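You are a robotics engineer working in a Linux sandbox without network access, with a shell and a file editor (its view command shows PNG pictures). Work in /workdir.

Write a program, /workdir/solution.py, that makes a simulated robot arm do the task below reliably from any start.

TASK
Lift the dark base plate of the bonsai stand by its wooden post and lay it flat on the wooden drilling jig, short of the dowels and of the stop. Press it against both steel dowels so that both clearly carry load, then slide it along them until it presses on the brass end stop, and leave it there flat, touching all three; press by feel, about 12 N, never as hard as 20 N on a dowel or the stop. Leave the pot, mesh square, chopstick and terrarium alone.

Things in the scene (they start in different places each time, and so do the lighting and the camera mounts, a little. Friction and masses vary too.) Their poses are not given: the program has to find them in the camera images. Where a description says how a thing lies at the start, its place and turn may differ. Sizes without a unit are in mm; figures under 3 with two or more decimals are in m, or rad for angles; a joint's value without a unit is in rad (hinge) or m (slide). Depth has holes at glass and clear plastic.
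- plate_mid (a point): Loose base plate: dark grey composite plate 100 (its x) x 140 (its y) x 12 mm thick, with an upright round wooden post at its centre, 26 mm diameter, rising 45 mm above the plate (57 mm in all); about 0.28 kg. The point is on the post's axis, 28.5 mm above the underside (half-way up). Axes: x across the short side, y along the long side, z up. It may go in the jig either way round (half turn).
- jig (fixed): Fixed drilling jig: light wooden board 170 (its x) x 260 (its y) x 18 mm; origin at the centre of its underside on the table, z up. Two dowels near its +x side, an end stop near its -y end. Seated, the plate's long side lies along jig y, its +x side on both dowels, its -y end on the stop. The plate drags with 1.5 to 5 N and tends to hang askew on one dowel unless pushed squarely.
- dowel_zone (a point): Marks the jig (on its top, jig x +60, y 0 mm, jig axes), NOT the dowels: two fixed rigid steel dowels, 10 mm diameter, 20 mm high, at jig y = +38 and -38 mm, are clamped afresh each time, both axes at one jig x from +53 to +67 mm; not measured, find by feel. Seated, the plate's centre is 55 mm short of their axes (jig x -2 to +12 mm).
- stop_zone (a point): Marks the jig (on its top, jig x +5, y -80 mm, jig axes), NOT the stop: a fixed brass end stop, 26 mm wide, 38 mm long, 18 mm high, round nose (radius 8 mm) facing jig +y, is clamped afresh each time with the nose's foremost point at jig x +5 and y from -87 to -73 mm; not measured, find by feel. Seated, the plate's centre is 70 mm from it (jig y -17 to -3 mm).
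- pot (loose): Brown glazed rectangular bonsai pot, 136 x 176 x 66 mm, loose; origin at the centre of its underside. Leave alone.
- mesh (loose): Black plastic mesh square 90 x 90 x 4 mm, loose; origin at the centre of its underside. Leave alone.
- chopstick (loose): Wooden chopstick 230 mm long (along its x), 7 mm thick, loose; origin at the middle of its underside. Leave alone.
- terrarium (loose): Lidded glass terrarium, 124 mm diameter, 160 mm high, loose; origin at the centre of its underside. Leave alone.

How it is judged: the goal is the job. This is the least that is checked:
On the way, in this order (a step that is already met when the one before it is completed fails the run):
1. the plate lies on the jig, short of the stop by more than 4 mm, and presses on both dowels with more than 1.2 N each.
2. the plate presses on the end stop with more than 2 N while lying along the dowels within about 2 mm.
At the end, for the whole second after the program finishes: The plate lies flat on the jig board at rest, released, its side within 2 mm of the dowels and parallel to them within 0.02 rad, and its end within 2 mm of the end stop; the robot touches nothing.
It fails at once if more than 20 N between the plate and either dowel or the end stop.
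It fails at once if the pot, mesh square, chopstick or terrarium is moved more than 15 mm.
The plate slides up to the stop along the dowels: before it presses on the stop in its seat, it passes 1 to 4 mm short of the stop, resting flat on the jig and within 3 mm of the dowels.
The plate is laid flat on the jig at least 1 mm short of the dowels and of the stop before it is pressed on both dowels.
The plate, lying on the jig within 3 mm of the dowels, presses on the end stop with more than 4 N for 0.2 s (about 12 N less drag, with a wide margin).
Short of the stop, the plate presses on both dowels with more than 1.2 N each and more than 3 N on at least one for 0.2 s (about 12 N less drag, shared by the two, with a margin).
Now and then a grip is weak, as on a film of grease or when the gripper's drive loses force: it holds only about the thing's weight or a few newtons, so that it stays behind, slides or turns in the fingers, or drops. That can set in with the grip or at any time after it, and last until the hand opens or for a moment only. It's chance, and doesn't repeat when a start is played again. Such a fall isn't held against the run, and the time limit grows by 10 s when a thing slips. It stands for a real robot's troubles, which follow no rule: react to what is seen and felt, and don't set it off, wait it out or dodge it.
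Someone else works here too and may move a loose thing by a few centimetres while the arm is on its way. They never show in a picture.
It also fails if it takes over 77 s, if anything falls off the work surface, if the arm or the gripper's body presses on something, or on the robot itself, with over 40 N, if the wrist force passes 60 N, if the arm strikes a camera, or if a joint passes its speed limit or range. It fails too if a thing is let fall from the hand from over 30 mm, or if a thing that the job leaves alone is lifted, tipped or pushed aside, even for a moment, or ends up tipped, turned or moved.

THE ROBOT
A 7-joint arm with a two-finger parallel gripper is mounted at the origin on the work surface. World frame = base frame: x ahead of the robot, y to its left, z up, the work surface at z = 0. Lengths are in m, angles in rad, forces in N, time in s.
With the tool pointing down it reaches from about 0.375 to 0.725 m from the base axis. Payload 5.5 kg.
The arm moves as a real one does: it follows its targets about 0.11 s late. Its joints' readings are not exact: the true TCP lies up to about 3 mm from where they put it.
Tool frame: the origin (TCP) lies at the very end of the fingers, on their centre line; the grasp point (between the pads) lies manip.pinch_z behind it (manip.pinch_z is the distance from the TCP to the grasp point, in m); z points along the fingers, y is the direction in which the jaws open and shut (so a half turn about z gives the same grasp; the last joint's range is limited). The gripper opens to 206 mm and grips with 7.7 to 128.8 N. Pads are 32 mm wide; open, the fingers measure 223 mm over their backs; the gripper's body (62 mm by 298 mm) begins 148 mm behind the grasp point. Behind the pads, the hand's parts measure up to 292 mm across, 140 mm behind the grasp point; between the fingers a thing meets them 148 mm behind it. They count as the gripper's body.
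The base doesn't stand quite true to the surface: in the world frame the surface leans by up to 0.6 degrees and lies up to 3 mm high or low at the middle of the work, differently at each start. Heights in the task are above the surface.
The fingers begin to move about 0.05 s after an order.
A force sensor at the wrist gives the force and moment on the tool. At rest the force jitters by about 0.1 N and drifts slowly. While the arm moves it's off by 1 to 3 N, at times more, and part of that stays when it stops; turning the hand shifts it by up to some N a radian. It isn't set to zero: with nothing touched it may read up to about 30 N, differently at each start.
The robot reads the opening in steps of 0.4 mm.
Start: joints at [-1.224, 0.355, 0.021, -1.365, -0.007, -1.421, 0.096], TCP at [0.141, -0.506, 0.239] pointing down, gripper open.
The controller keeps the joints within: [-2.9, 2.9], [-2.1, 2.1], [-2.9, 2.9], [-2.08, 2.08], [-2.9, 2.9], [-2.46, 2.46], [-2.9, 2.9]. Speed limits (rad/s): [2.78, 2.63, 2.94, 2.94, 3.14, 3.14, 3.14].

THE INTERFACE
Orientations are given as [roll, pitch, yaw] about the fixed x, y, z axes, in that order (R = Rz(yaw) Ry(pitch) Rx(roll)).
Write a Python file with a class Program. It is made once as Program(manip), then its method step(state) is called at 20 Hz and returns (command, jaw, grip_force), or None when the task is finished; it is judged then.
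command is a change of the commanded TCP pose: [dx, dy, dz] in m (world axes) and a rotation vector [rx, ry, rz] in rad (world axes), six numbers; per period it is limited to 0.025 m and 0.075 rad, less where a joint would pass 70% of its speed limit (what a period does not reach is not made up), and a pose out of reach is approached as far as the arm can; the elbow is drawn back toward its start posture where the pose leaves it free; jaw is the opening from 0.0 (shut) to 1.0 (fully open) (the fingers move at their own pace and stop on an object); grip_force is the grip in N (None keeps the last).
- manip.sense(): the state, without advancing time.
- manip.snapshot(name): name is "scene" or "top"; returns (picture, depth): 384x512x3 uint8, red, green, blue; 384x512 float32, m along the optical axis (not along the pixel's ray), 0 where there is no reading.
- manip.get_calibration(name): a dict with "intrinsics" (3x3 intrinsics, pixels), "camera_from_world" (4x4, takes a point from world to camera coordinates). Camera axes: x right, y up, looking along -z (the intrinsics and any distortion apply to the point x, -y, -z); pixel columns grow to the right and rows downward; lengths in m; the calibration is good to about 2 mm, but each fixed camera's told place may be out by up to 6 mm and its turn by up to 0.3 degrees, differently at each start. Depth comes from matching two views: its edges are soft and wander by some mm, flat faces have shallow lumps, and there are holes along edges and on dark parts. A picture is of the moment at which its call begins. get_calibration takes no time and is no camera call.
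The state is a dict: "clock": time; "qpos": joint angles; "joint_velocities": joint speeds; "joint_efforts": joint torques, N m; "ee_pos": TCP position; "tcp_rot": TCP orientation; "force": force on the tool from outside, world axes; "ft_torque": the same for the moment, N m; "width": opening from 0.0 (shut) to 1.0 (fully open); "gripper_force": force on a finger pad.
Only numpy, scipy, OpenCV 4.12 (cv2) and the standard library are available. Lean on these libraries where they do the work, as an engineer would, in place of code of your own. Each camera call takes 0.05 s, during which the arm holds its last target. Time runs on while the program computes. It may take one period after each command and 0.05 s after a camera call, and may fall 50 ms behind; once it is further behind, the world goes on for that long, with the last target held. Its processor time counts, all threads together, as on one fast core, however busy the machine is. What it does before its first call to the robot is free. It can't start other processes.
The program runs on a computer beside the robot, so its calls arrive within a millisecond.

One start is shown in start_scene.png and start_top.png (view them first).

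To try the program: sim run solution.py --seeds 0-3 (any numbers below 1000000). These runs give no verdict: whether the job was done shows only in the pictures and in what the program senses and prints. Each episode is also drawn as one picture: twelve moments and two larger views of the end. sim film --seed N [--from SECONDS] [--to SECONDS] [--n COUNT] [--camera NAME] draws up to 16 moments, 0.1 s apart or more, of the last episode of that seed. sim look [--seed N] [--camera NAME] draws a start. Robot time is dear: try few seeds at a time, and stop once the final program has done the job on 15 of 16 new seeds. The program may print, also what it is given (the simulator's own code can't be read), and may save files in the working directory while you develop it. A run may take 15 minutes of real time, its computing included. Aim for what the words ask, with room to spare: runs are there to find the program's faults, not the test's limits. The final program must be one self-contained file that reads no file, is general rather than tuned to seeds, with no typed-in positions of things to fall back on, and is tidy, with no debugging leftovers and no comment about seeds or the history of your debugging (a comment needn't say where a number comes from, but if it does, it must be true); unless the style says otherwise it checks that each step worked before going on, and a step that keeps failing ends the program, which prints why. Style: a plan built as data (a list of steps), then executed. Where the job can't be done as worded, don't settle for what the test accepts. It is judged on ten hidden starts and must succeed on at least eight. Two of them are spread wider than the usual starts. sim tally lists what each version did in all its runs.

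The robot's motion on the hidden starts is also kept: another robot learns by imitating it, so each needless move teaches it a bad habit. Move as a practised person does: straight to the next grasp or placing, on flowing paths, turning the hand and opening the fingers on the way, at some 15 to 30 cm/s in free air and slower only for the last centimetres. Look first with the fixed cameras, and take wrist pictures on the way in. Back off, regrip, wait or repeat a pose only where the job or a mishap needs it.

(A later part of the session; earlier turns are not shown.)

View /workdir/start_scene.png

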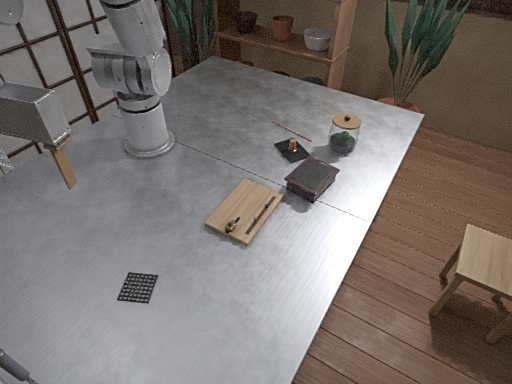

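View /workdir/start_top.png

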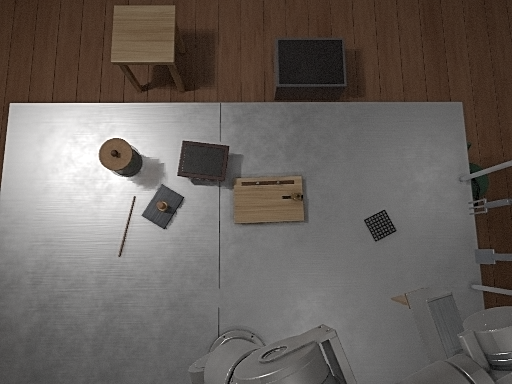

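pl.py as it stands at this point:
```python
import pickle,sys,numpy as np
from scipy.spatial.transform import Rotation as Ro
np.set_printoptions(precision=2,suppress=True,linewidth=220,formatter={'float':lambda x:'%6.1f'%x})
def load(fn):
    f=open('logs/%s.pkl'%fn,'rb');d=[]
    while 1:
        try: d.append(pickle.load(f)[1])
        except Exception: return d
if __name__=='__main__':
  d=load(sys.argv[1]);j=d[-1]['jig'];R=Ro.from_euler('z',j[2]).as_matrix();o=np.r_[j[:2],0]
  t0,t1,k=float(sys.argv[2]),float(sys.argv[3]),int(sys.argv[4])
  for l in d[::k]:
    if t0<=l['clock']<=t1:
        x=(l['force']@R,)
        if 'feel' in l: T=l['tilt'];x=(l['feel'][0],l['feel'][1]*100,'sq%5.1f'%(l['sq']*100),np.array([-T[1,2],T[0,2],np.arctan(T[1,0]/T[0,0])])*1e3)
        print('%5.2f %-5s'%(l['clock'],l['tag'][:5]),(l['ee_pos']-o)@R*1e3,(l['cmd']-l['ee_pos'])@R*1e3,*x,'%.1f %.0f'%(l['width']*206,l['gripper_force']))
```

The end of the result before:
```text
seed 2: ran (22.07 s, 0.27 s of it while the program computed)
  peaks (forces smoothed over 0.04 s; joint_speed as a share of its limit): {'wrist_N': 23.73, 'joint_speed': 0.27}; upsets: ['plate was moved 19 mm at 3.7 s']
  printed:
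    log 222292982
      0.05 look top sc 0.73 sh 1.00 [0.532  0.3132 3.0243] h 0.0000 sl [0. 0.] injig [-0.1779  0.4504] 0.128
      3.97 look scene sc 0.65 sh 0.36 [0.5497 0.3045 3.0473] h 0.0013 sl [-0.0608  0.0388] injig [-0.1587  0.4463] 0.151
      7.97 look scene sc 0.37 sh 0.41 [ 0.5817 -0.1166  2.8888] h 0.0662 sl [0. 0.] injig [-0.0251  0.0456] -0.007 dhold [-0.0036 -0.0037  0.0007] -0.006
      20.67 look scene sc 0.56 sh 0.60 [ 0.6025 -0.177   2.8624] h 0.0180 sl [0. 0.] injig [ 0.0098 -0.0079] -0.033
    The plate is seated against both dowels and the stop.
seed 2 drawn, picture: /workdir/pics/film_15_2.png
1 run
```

```bash
cd /workdir; python3 pl.py 222292982 3.3 22 2
```

View /workdir/pics/film_15_2.png

```text
 3.37 reach [-177.0  248.0  171.6] [   2.5   44.0   -5.7] [   0.3   -6.1  -18.0] 86.1 0
 3.47 reach [-176.0  277.0  168.9] [   0.8   42.8   -6.0] [  -0.1   -5.4  -17.9] 86.1 0
 3.57 reach [-176.1  305.2  166.3] [   0.4   42.3   -7.6] [   0.2   -5.0  -17.9] 86.1 0
 3.67 reach [-176.5  333.1  163.2] [   0.1   41.6  -11.0] [   0.5   -6.5  -17.3] 86.1 0
 3.77 reach [-176.7  360.9  158.2] [  -0.2   39.9  -15.9] [  -0.3   -4.8  -17.7] 86.1 0
 3.87 reach [-177.2  387.8  150.4] [  -0.2   34.3  -21.1] [   0.6   -4.9  -16.7] 86.1 0
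 3.97 reach [-179.5  410.3  139.0] [   8.7   23.4  -25.2] [   0.6   -5.0  -17.6] 86.1 0
 4.12 reach [-181.4  431.5  120.7] [  21.8    8.4  -21.9] [  -3.4   -3.8  -17.2] 86.1 0
 4.22 reach [-170.0  437.4  108.9] [  15.6    5.7  -24.0] [   0.2   -5.0  -17.8] 86.1 0
 4.32 reach [-156.8  444.1   95.0] [   2.7   -0.1  -23.0] [   2.4   -4.7  -18.0] 86.1 0
 4.42 reach [-153.0  444.9   80.2] [  -1.8   -0.5  -18.5] [   1.1   -7.2  -19.3] 86.1 0
 4.52 reach [-154.5  445.7   68.0] [  -0.9   -1.0  -14.2] [  -0.0   -4.6  -18.2] 86.1 0
 4.62 reach [-155.5  442.7   59.1] [  -0.3    2.2  -11.5] [   0.5   -6.4  -18.3] 86.1 0
 4.72 reach [-155.5  442.5   52.4] [  -0.6    2.5   -9.6] [   0.9   -5.9  -18.1] 86.1 0
 4.82 reach [-155.4  444.4   46.8] [  -0.9    0.8   -7.8] [   0.8   -4.8  -18.4] 86.1 0
 4.92 reach [-155.8  445.3   42.0] [  -0.7   -0.0   -5.9] [   0.5   -5.5  -18.7] 86.1 0
 5.02 reach [-156.3  445.1   38.2] [  -0.4    0.2   -4.3] [   0.2   -5.1  -18.9] 86.1 0
 5.12 reach [-156.5  444.9   35.4] [  -0.3    0.5   -3.1] [   0.4   -5.9  -18.7] 86.1 0
 5.22 reach [-156.6  445.0   33.5] [  -0.3    0.5   -2.0] [   0.3   -5.6  -18.5] 86.1 0
 5.32 reach [-157.0  444.7   32.1] [   0.1    0.8   -1.5] [   0.5   -5.3  -18.6] 86.1 0
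 5.42 grip  [-157.5  444.4   31.0] [   0.6    1.1   -0.4] [  -0.0   -5.2  -18.1] 86.1 0
 5.52 grip  [-158.2  443.7   30.2] [   1.3    1.7    0.5] [  -0.0   -5.6  -18.2] 70.0 0
 5.62 grip  [-158.6  443.4   29.8] [   1.7    2.0    0.8] [  -0.0   -5.7  -18.4] 45.5 0
 5.72 grip  [-157.8  444.2   30.3] [   0.9    1.3    0.3] [  -0.8   -7.5  -17.2] 26.0 20
 5.82 carry [-157.0  444.9   30.8] [   0.1    0.5    2.6] [   0.4   -5.5  -21.5] 26.0 19
 5.92 carry [-156.2  445.9   31.6] [  -0.7   -0.4   10.0] [  -0.1   -5.9  -21.6] 26.0 19
 6.02 carry [-157.3  445.2   34.2] [   0.4    0.3   20.8] [   0.4   -5.2  -23.6] 26.0 19
 6.12 carry [-158.8  443.7   43.6] [   2.4    0.2   22.3] [  -0.4   -6.1  -23.3] 26.0 19
 6.22 carry [-156.8  445.0   59.2] [   2.7   -8.1   15.4] [   0.9   -5.3  -20.7] 26.0 19
 6.32 carry [-155.0  444.7   72.3] [   5.4  -21.6   10.0] [   0.4   -3.2  -20.0] 26.0 19
 6.42 carry [-152.4  436.6   81.5] [   9.4  -33.6    6.6] [  -0.9   -2.8  -20.9] 26.0 19
 6.52 carry [-145.5  418.4   88.0] [  11.0  -40.8    4.0] [   0.5   -3.7  -20.8] 26.0 19
 6.62 carry [-138.2  391.8   92.1] [  12.4  -40.8    2.0] [   0.6   -5.8  -21.9] 26.0 19
 6.72 carry [-131.5  362.0   95.0] [  14.4  -37.6   -0.1] [   0.5   -5.2  -22.2] 26.0 19
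 6.82 carry [-122.7  334.6   96.5] [  14.3  -36.7   -1.6] [   1.7   -4.7  -20.6] 26.0 19
 6.92 carry [-114.0  308.0   97.0] [  14.3  -36.7   -2.0] [   0.5   -5.8  -20.0] 26.0 19
 7.02 carry [-105.5  281.5   96.9] [  14.6  -36.8   -1.9] [   0.8   -5.2  -21.5] 26.0 19
 7.12 carry [ -97.0  255.0   96.7] [  14.9  -36.9   -1.8] [   1.3   -4.8  -21.0] 26.0 19
 7.22 carry [ -88.4  228.5   96.7] [  15.0  -37.0   -1.8] [   0.5   -5.2  -21.5] 26.0 19
 7.32 carry [ -79.8  202.0   96.8] [  15.1  -37.2   -1.8] [  -0.8   -6.1  -21.5] 26.0 19
 7.42 carry [ -71.1  175.6   96.9] [  15.2  -37.3   -1.9] [   0.5   -6.0  -21.8] 26.0 19
 7.52 carry [ -63.1  148.9   97.4] [  15.9  -37.2   -2.9] [   1.4   -5.0  -21.5] 26.0 19
 7.62 carry [ -56.1  122.0   98.1] [  17.7  -36.9   -4.8] [   0.1   -6.3  -20.2] 26.0 19
 7.72 carry [ -47.5   95.8   98.1] [  16.7  -33.8   -7.1] [   0.1   -6.0  -21.5] 26.0 19
 7.82 carry [ -38.7   71.0   96.7] [  13.8  -27.2   -8.5] [  -0.0   -6.9  -20.4] 26.0 19
 7.92 carry [ -31.7   50.3   94.0] [  11.4  -20.2   -9.4] [   0.5   -7.2  -20.8] 26.0 19
 8.07 carry [ -23.5   29.7   88.2] [   6.5   -9.9   -8.0] [   0.3   -7.2  -20.7] 26.0 19
 8.17 carry [ -20.3   22.9   84.2] [   5.5   -9.8   -9.6] [   0.4   -5.6  -21.0] 26.0 19
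 8.27 carry [ -16.8   15.1   78.9] [   2.8   -4.3  -10.8] [   0.1   -6.3  -21.0] 26.0 19
 8.37 carry [ -13.7    9.7   72.7] [  -0.3    1.1  -10.1] [  -0.3   -7.1  -21.4] 26.0 19
 8.47 carry [ -11.1    9.2   67.1] [  -2.9    1.6   -8.8] [   1.7   -6.3  -21.1] 26.0 19
 8.57 carry [ -12.4   10.1   61.4] [  -1.6    0.6   -6.4] [   0.4   -5.8  -21.8] 26.0 19
 8.67 carry [ -14.0   10.3   56.9] [   0.0    0.5   -4.5] [   0.0   -5.2  -21.6] 26.0 19
 8.77 carry [ -14.0   10.0   54.1] [  -0.0    0.8   -3.6] [   0.1   -5.9  -21.6] 26.0 19
 8.87 carry [ -13.5   10.0   52.0] [  -0.5    0.7   -2.8] [   0.4   -5.5  -20.9] 26.0 19
 8.97 carry [ -13.5   10.0   50.5] [  -0.5    0.8   -2.4] [   0.2   -5.8  -21.5] 26.0 19
 9.07 lay f [ -13.6   10.3   49.2] [  -0.4    0.4   -1.5] [   0.1    0.1    0.6] [  -1.5    1.7    0.8] sq  0.6 [  -1.0   -0.4    0.2] 26.0 19
 9.17 lay f [ -13.8   10.5   48.4] [  -0.2    0.2   -1.2] [  -0.1   -0.3    1.0] [   6.7    3.7    1.7] sq  2.5 [  -0.9   -0.1    0.7] 26.0 19
 9.27 lay f [ -13.7   10.5   48.0] [  -0.3    0.2   -1.3] [  -0.1   -0.2    1.5] [   7.9    6.7    2.2] sq  3.0 [  -1.0   -0.2    0.9] 26.0 19
 9.37 lay f [ -13.6   10.6   47.6] [  -0.4    0.2   -0.7] [  -0.2   -0.2    2.0] [   2.3    4.3    3.4] sq  4.0 [  -1.1   -0.4    1.1] 26.0 19
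 9.47 lay f [ -13.6   10.6   47.3] [  -0.4    0.2   -0.4] [   0.4   -0.5    3.8] [   3.9    9.1    1.0] sq  1.9 [  -1.2   -0.5    1.4] 26.0 19
 9.57 press [ -13.5   10.7   47.3] [  -0.1    0.1   -0.5] [   0.1   -0.7    3.7] [   6.5   11.5    3.2] sq  5.0 [  -1.1   -0.5    1.5] 26.0 19
 9.67 press [ -13.5   10.9   47.2] [   0.7   -0.2   -0.5] [   0.2   -0.8    4.5] [  10.7   13.0    3.2] sq  5.1 [  -0.9   -0.5    1.3] 25.6 39
 9.77 press [ -13.5   11.0   46.9] [   1.5   -0.2   -0.1] [   2.2   -0.4    9.6] [  10.5   28.7    0.6] sq -1.0 [  -1.4   -0.1    1.7] 25.6 39
 9.87 press [ -13.3   11.0   46.2] [   2.1   -0.3    0.7] [  -0.1   -0.1   10.1] [  11.6   39.7   -0.1] sq  0.3 [  -1.4    0.6    1.9] 25.3 39
 9.97 press [ -12.4   11.1   45.9] [   1.9   -0.3    1.2] [  -3.3   -0.0   13.2] [  22.2   73.5    0.8] sq  4.5 [  -1.0    0.2    1.6] 25.3 39
10.07 press [ -11.6   11.1   46.0] [   1.9   -0.3    1.3] [  -2.6   -0.0   10.3] [  17.9   54.1    1.5] sq  4.5 [  -1.0    0.8    1.6] 25.3 39
10.17 press [ -10.5   11.2   46.1] [   1.6   -0.4    1.2] [  -1.4   -0.0    6.8] [  13.3   39.3    2.4] sq  4.0 [  -0.9    1.2    1.8] 25.3 39
10.27 press [  -9.8   11.2   46.3] [   1.7   -0.5    1.0] [  -0.6    0.1    2.1] [  13.9    9.1    2.8] sq  3.3 [  -0.7    2.7    1.6] 25.3 39
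10.37 press [  -8.6   11.1   46.7] [   1.2   -0.3    0.4] [  -0.2    0.1    1.1] [   6.5    0.1    1.1] sq  1.1 [  -0.7    3.1    1.2] 25.3 39
10.47 press [  -7.4   10.8   47.0] [   0.9    0.0   -0.0] [  -0.2    0.0    0.4] [   2.0   -4.5    1.6] sq  1.7 [  -0.8    2.9    0.7] 25.3 39
10.57 press [  -6.7   10.5   47.1] [   1.0    0.3   -0.3] [  -0.2    0.0    0.2] [   0.7   -4.5    0.3] sq  0.4 [  -1.0    3.2    0.4] 25.3 39
10.67 press [  -6.0   10.4   47.0] [   1.1    0.4   -0.4] [  -0.0    0.4    0.3] [  -7.8    1.2   -0.1] sq -1.0 [  -1.0    3.4    0.2] 25.3 39
10.77 press [  -5.2   10.4   47.0] [   1.0    0.4   -0.5] [   0.0    0.1    0.6] [  -0.9    2.8    1.2] sq  0.9 [  -1.0    3.4    0.2] 25.3 39
10.87 press [  -4.3   10.4   46.9] [   1.0    0.4   -0.6] [  -0.2   -0.0    0.7] [   4.5   -3.1    2.1] sq  2.4 [  -1.0    3.4    0.2] 25.3 39
10.97 press [  -3.5   10.4   46.7] [   1.0    0.4   -0.6] [  -0.2    0.1    1.0] [   3.2    0.9    2.2] sq  2.2 [  -1.0    3.4    0.2] 25.3 39
11.07 press [  -2.7   10.4   46.6] [   1.0    0.4   -0.6] [  -0.4   -0.1    1.5] [  11.2    0.5    2.3] sq  3.1 [  -1.0    3.4    0.2] 25.3 39
11.17 press [  -1.9   10.4   46.5] [   1.0    0.4   -0.6] [  -0.5    0.2    1.8] [   2.7    1.6    2.3] sq  2.3 [  -1.0    3.5    0.2] 25.3 39
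11.27 press [  -1.1   10.4   46.4] [   1.0    0.4   -0.6] [  -0.4    0.2    2.2] [   7.0    7.7    2.4] sq  2.4 [  -1.0    3.5    0.2] 25.3 39
11.37 press [  -0.3   10.4   46.3] [   1.0    0.4   -0.6] [  -0.6   -0.1    2.7] [  14.6    8.1    3.4] sq  4.3 [  -1.0    3.5    0.2] 25.3 39
11.47 press [   0.5   10.4   46.2] [   1.0    0.4   -0.6] [  -0.9   -0.0    3.6] [  16.3   12.2    2.4] sq  3.4 [  -1.0    3.5    0.2] 25.3 39
11.57 press [   1.0   10.4   46.1] [   1.2    0.4   -0.5] [  -3.0    0.1    4.6] [  16.9   20.1    5.4] sq  8.4 [  -1.0    4.1    0.3] 25.3 39
11.67 press [   1.2   10.4   45.9] [   1.6    0.4   -0.4] [  -5.4    0.5    6.6] [  17.0   42.0    7.2] sq 11.6 [  -1.0    5.3    0.3] 25.3 39
11.77 press [   1.3   10.4   45.8] [   1.7    0.4   -0.2] [  -7.2    0.8    8.0] [  14.1   53.7    8.0] sq 13.5 [  -1.1    6.7    0.7] 25.3 39
11.87 press [   1.4   10.4   45.7] [   1.9    0.4   -0.1] [  -7.8    0.8    7.5] [  12.8   59.6    8.9] sq 15.2 [  -1.1    8.2    1.1] 25.3 39
11.97 press [   1.4   10.4   45.7] [   2.1    0.4    0.0] [  -8.5    0.6    7.0] [  16.0   50.4   10.7] sq 18.1 [  -1.1    9.7    1.6] 25.3 39
12.07 press [   1.5   10.4   45.6] [   2.2    0.4    0.1] [  -8.8    0.4    6.5] [  18.2   54.0   13.6] sq 21.8 [  -1.1   11.1    2.0] 25.3 39
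12.17 press [   1.5   10.3   45.6] [   2.3    0.4    0.1] [  -9.0    0.8    5.5] [  10.0   47.4   14.7] sq 22.3 [  -1.2   12.5    2.5] 25.3 39
12.27 press [   1.6   10.3   45.5] [   2.4    0.5    0.1] [  -9.0    0.2    5.3] [  17.8   51.2   13.9] sq 22.9 [  -1.2   13.7    3.5] 25.3 39
12.37 press [   1.7   10.3   45.5] [   2.4    0.5    0.2] [  -9.4    0.2    5.0] [  13.8   45.4   13.8] sq 23.0 [  -1.3   14.9    5.3] 25.3 39
12.47 press [   1.7   10.2   45.5] [   2.5    0.6    0.2] [  -9.5   -0.3    4.9] [  22.3   45.9   14.8] sq 25.4 [  -1.4   16.0    7.2] 25.3 39
12.57 press [   1.8   10.2   45.4] [   2.5    0.6    0.2] [  -9.5   -0.3    4.7] [  16.4   49.7   13.4] sq 23.9 [  -1.4   17.1    9.2] 25.3 39
12.67 press [   1.9   10.1   45.4] [   2.5    0.7    0.2] [  -9.8   -0.6    4.7] [  22.4   41.1   13.5] sq 24.9 [  -1.5   18.1   11.2] 25.3 39
12.77 press [   2.0   10.1   45.3] [   2.6    0.7    0.2] [ -10.0   -0.6    4.9] [  14.4   45.3   13.5] sq 25.2 [  -1.6   19.2   13.1] 25.3 39
12.87 press [   2.0   10.0   45.3] [   2.6    0.8    0.2] [ -10.2   -0.5    5.1] [  12.2   36.8   12.8] sq 24.5 [  -1.6   20.1   15.2] 25.3 39
12.97 press [   2.1   10.0   45.3] [   2.6    0.8    0.2] [ -10.1   -0.9    4.9] [  17.1   44.7   11.8] sq 24.4 [  -1.7   20.9   17.2] 25.3 39
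13.07 press [   2.2    9.9   45.2] [   2.6    0.8    0.2] [  -9.8   -0.8    4.4] [  13.1   46.6   11.5] sq 23.4 [  -1.8   21.7   19.3] 25.3 39
13.17 press [   2.3    9.9   45.2] [   2.6    0.9    0.2] [ -10.0   -1.0    4.8] [  14.0   42.3   10.8] sq 23.4 [  -1.9   22.5   21.3] 25.3 39
13.27 press [   2.3    9.9   45.2] [   2.6    0.9    0.2] [ -10.2   -0.9    4.5] [  10.9   38.6   11.4] sq 24.0 [  -1.9   23.5   23.2] 25.3 39
13.37 press [   2.4    9.9   45.1] [   2.7    0.9    0.2] [ -10.2   -1.1    4.6] [  14.4   41.9   11.0] sq 23.9 [  -2.0   24.3   25.1] 25.3 39
13.47 press [   2.5    9.8   45.1] [   2.7    0.9    0.2] [ -10.3   -1.2    4.5] [  16.3   37.3   11.3] sq 24.6 [  -2.1   25.1   27.1] 25.3 39
13.57 press [   2.5    9.8   45.0] [   2.7    1.0    0.2] [ -10.6   -1.1    4.5] [  11.4   34.2   10.1] sq 23.5 [  -2.1   25.9   29.1] 25.3 39
13.67 press [   2.6    9.8   45.0] [   2.7    1.0    0.2] [ -10.3   -1.1    4.8] [  11.4   46.4    6.6] sq 19.5 [  -2.2   26.7   30.9] 25.3 39
13.77 press [   2.6    9.8   45.0] [   2.8    1.0    0.2] [ -10.5   -0.9    4.9] [   6.1   43.8    1.2] sq 13.9 [  -2.2   27.5   32.6] 25.3 39
13.87 press [   2.6    9.8   45.0] [   2.8    1.0    0.2] [ -10.7   -0.9    5.0] [   7.1   46.3   -2.3] sq 10.7 [  -2.2   28.5   33.7] 25.3 39
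13.97 press [   2.6    9.8   44.9] [   2.8    0.9    0.2] [ -10.9   -0.8    5.3] [   5.4   42.6   -5.2] sq  7.7 [  -2.2   29.5   34.3] 25.3 39
14.07 press [   2.6    9.8   44.9] [   2.9    1.0    0.2] [ -11.3   -0.9    5.2] [   7.3   40.2   -4.7] sq  8.7 [  -2.2   30.5   34.6] 25.3 39
14.17 press [   2.6    9.8   44.8] [   2.9    1.0    0.3] [ -11.5   -0.9    5.4] [   6.9   36.5   -4.3] sq  9.3 [  -2.2   31.4   34.9] 25.3 39
14.27 slide [   2.6    9.8   44.8] [   2.6    0.2    0.3] [ -11.8   -0.6    5.3] [   2.0   26.7   -5.0] sq  8.2 [  -2.2   32.2   35.3] 25.3 39
14.37 slide [   2.6    9.7   44.8] [   2.3   -0.5    0.3] [ -11.7    3.0    6.9] [   6.5   26.7   -5.2] sq -1.1 [  -2.0   32.5   36.0] 25.3 39
14.47 slide [   2.6    9.6   44.8] [   2.1   -0.7    0.4] [ -12.0    5.5   10.8] [   6.9   21.4   -8.5] sq-10.7 [  -1.7   32.6   36.8] 25.3 39
14.57 slide [   2.6    9.3   44.8] [   1.8   -0.8    0.6] [ -11.6    5.6   11.0] [   5.1   24.5   -8.9] sq-11.8 [  -1.6   32.6   37.0] 25.3 39
14.67 slide [   2.6    9.0   44.8] [   1.5   -0.9    0.7] [ -11.2    5.7   10.7] [  -1.8   28.6   -7.9] sq-11.8 [  -1.6   32.6   37.0] 25.3 39
14.77 slide [   2.6    8.7   44.8] [   1.3   -1.1    0.8] [ -11.2    5.3   10.0] [   5.8   24.2   -8.2] sq-11.5 [  -1.6   32.6   36.9] 25.3 39
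14.87 slide [   2.6    8.5   44.8] [   1.1   -1.2    0.9] [ -10.9    5.0    9.7] [   8.5   23.5   -6.4] sq -9.6 [  -1.6   32.6   36.7] 25.3 39
14.97 slide [   2.6    8.1   44.8] [   0.9   -1.4    1.0] [ -10.7    4.9    9.2] [   7.0   18.5   -6.1] sq -9.2 [  -1.6   32.6   36.5] 25.3 39
15.07 slide [   2.6    7.8   44.8] [   0.7   -1.6    1.1] [ -10.5    4.9    8.8] [   2.5   13.9   -5.7] sq -9.5 [  -1.5   32.6   36.5] 25.3 39
15.17 slide [   2.6    7.3   44.8] [   0.5   -1.8    1.1] [ -10.2    4.5    7.7] [   4.9    8.6   -5.3] sq -8.8 [  -1.5   32.6   36.4] 25.3 39
15.27 slide [   2.6    6.7   44.8] [   0.4   -1.9    1.1] [  -9.4    3.9    6.8] [  10.5   15.5   -4.9] sq -8.2 [  -1.5   32.6   36.3] 25.3 39
15.37 slide [   2.5    6.2   44.8] [   0.3   -2.0    1.1] [  -8.7    3.9    6.0] [   0.6   16.6   -4.3] sq -8.5 [  -1.5   32.6   36.2] 25.3 39
15.47 slide [   2.5    5.6   44.8] [   0.3   -2.0    1.1] [  -8.0    3.3    5.2] [   6.0   18.3   -4.2] sq -7.8 [  -1.4   32.6   36.0] 25.3 39
15.57 slide [   2.5    4.9   44.8] [   0.3   -2.0    1.1] [  -7.5    3.2    4.1] [  -3.6    9.8   -3.1] sq -7.1 [  -1.4   32.5   35.8] 25.3 39
15.67 slide [   2.5    4.2   44.8] [   0.3   -2.1    1.0] [  -6.4    2.6    2.6] [  -0.6   19.0   -2.1] sq -5.8 [  -1.4   32.5   35.6] 25.3 39
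15.77 slide [   2.5    3.5   44.8] [   0.3   -2.2    0.9] [  -5.8    2.3    1.8] [  -2.2   13.0   -1.0] sq -4.6 [  -1.3   32.5   35.5] 25.3 39
15.87 slide [   2.5    2.8   44.8] [   0.4   -2.1    0.7] [  -5.4    2.2    1.7] [  -3.9    6.9   -1.4] sq -5.3 [  -1.3   32.5   35.4] 25.3 39
15.97 slide [   2.5    2.0   44.8] [   0.5   -2.1    0.6] [  -4.4    1.6    1.7] [   8.5   17.3   -0.0] sq -3.1 [  -1.3   32.4   35.2] 25.3 39
16.07 slide [   2.5    1.2   44.8] [   0.7   -2.2    0.4] [  -4.2    1.7    1.8] [   1.7    8.5   -3.4] sq -7.1 [  -1.2   32.4   35.9] 25.3 39
16.17 slide [   2.5    0.4   44.8] [   0.8   -2.1    0.3] [  -3.6    1.4    1.5] [   7.5    9.7   -5.3] sq -8.6 [  -1.2   32.4   36.3] 25.3 39
16.27 slide [   2.5   -0.4   44.7] [   0.9   -2.1    0.2] [  -5.8    1.8    1.2] [   9.6   26.9   -3.4] sq -8.0 [  -1.1   32.2   36.3] 25.3 39
16.37 slide [   2.5   -1.2   44.7] [   0.9   -2.1    0.1] [  -5.3    1.8    1.5] [   8.6   22.9   -3.2] sq -8.2 [  -1.1   32.1   36.0] 25.3 39
16.47 slide [   2.5   -2.0   44.7] [   1.1   -2.1   -0.1] [  -4.5    1.5    1.4] [  11.3   22.7   -2.3] sq -6.9 [  -1.0   32.1   35.6] 25.3 39
16.57 slide [   2.5   -2.8   44.7] [   1.2   -2.1   -0.2] [  -4.7    1.6    1.9] [   7.7   21.8   -1.8] sq -7.1 [  -1.0   32.0   35.5] 25.3 39
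16.67 slide [   2.5   -3.8   44.8] [   1.2   -1.8   -0.4] [  -4.8    1.6    1.1] [   8.4   20.6    0.5] sq -5.4 [  -1.2   31.9   34.9] 25.3 39
16.77 slide [   2.5   -4.8   44.8] [   1.3   -1.6   -0.6] [  -5.8    1.7    1.2] [  15.2   22.5    2.0] sq -4.9 [  -1.3   31.7   34.5] 25.3 39
16.87 slide [   2.5   -5.8   44.8] [   1.4   -1.5   -0.7] [  -5.0    1.2    1.6] [  21.1   18.0    2.9] sq -2.9 [  -1.4   31.6   34.2] 25.3 39
16.97 slide [   2.5   -6.6   44.8] [   1.6   -1.5   -0.9] [  -4.1    1.4    1.5] [  14.1   23.1    2.3] sq -3.7 [  -1.3   31.6   34.1] 25.3 39
17.07 slide [   2.5   -7.4   44.8] [   1.6   -1.4   -1.0] [  -5.5    2.1    1.1] [   2.9   22.2    4.2] sq -4.8 [  -1.3   31.4   34.0] 25.3 39
17.17 slide [   2.5   -8.2   44.8] [   1.7   -1.3   -1.1] [  -5.1    1.5    1.4] [  12.6    7.7    3.8] sq -4.2 [  -1.2   31.4   33.7] 25.3 39
17.27 slide [   2.6   -9.0   44.7] [   1.7   -1.3   -1.2] [  -6.8    2.0    2.1] [  10.4   26.2    5.2] sq -5.9 [  -1.2   31.4   33.5] 25.3 39
17.37 slide [   2.7   -9.6   44.6] [   1.0   -1.0   -0.7] [ -18.0    8.6   18.6] [  11.2   35.2    8.1] sq-30.2 [  -1.0   31.5   33.5] 25.3 39
17.47 slide [   2.7   -9.8   44.6] [   0.2   -0.9   -0.3] [ -17.6    7.9   17.2] [  20.5   32.2    8.5] sq-28.0 [  -1.0   31.5   33.3] 25.3 39
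17.57 slide [   2.7  -10.2   44.6] [  -0.3   -0.8   -0.1] [ -12.7    5.3    7.1] [   8.4   33.0   12.3] sq-13.6 [  -1.4   31.4   32.8] 25.3 39
17.67 slide [   2.6  -11.0   44.7] [  -0.3   -0.5   -0.4] [  -6.5    6.8   -0.6] [  20.5   25.7   15.7] sq -8.4 [  -2.2   31.3   31.6] 25.3 39
17.77 slide [   2.6  -11.0   44.7] [  -0.2   -0.8   -0.6] [  -5.9    7.8    0.6] [  18.8   25.7   17.7] sq -8.3 [  -1.8   31.3   31.0] 25.3 39
17.87 slide [   2.5  -11.1   44.7] [  -0.1   -0.8   -0.7] [  -5.4    9.9    1.8] [  19.7   20.7   20.3] sq-10.5 [  -1.3   31.3   30.3] 25.3 39
17.97 slide [   2.5  -11.1   44.7] [  -0.0   -0.9   -0.8] [  -5.0   10.9    2.3] [  25.9   22.3   19.6] sq-13.2 [  -1.0   31.3   30.0] 25.3 39
18.07 slide [   2.5  -11.1   44.7] [   0.1   -0.9   -0.9] [  -4.8   11.5    3.3] [  25.7   18.3   21.5] sq-12.5 [  -0.9   31.2   29.8] 25.3 39
18.17 slide [   2.5  -11.1   44.7] [   0.2   -0.9   -0.9] [  -4.3   12.3    4.1] [  25.1   21.0   24.1] sq-11.3 [  -0.7   31.2   29.3] 25.3 39
18.27 slide [   2.5  -11.1   44.7] [   0.3   -0.8   -0.9] [  -4.2   13.0    4.7] [  23.9   14.7   25.2] sq-11.9 [  -0.5   31.2   28.7] 25.3 39
18.37 slide [   2.5  -11.1   44.7] [   0.5   -0.8   -1.0] [  -3.8   13.4    5.1] [  24.3   19.4   28.6] sq -9.1 [  -0.5   31.2   28.2] 25.3 39
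18.47 relea [   2.5  -11.2   44.7] [   0.4    0.0   -1.0] [  -5.4   13.6    3.8] [  22.7   17.8   29.5] sq-10.5 [  -0.4   31.2   27.6] 25.3 39
18.57 relea [   2.6  -11.2   44.7] [   0.2    0.8   -1.1] [  -6.2   13.4    2.7] [  23.4   21.5   33.3] sq -6.9 [  -0.4   31.2   26.7] 25.3 39
18.67 relea [   2.6  -11.2   44.7] [   0.0    1.6   -1.2] [  -6.0   13.3    2.6] [  24.6   23.7   39.2] sq -0.6 [  -0.4   31.2   25.5] 25.3 39
18.77 relea [   2.6  -11.2   44.7] [  -0.1    2.3   -1.3] [  -5.7   12.9    2.5] [  28.4   27.1   41.4] sq  3.0 [  -0.5   31.2   24.4] 25.3 39
18.87 relea [   2.6  -11.2   44.7] [  -0.2    3.1   -1.4] [  -5.7   13.0    2.5] [  26.7   23.2   46.4] sq  7.6 [  -0.5   31.2   23.5] 25.3 39
18.97 relea [   2.6  -11.1   44.7] [  -0.4    3.7   -1.5] [  -5.6   11.3    2.2] [  20.9   18.8   48.8] sq 14.5 [  -0.3   31.2   22.6] 25.3 39
19.07 relea [   2.6  -11.1   44.7] [  -0.5    4.2   -1.6] [  -5.7   10.8    2.2] [  28.4   17.6   51.3] sq 18.1 [  -0.3   31.1   22.0] 25.3 39
19.17 relea [   2.6  -11.1   44.7] [  -0.6    4.7   -1.7] [  -5.7   10.8    2.2] [  28.6   15.7   51.6] sq 18.5 [  -0.3   31.2   21.9] 25.3 39
19.27 relea [   2.6  -11.1   44.7] [  -0.6    4.7   -1.7] [  -5.5    5.0  -19.3] 25.3 39
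19.37 relea [   3.2  -11.3   44.7] [  -1.2    4.9   -1.7] [   0.3   -5.6  -18.6] 41.3 0
19.47 relea [   3.2  -11.2   44.7] [  -1.3    4.8    1.1] [   0.4   -5.8  -18.3] 54.0 0
19.57 relea [   3.2  -10.5   44.7] [  -1.3    4.2    9.3] [   0.0   -5.6  -18.5] 55.9 0
19.67 relea [   0.8  -10.0   46.4] [   1.1    3.6   18.7] [   0.4   -5.8  -20.4] 55.9 0
19.77 relea [  -0.7   -9.3   55.6] [   2.6    2.9   18.2] [  -0.4   -5.9  -19.0] 55.9 0
19.87 relea [   2.6   -7.5   68.9] [  -0.7    1.1   11.8] [   0.2   -5.3  -17.7] 55.9 0
19.97 relea [   4.3   -6.1   79.2] [  -2.4   -0.3    6.8] [   0.5   -5.4  -18.0] 55.9 0
20.07 relea [   3.4   -5.4   85.1] [  -1.4   -1.0    5.1] [   0.2   -5.8  -17.7] 55.9 0
20.17 relea [   2.2   -4.8   88.7] [  -0.2   -1.6    4.7] [  -0.0   -5.8  -18.2] 55.9 0
20.27 relea [   1.8   -4.2   91.9] [   0.1   -2.1    4.1] [   0.1   -5.3  -18.6] 55.9 0
20.37 relea [   2.0   -3.9   94.8] [  -0.0   -2.5    3.1] [   0.1   -5.6  -18.6] 55.9 0
20.47 relea [   2.1   -4.5   97.2] [  -0.2   -1.9    1.8] [   0.3   -5.4  -18.1] 55.9 0
20.57 relea [   2.2   -5.4   98.9] [  -0.2   -1.0    0.9] [   0.3   -5.7  -18.6] 55.9 0
20.67 inspe [   2.1   -6.1   99.8] [  -0.2   -0.3    0.2] [   0.4   -5.6  -18.3] 55.9 0
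```

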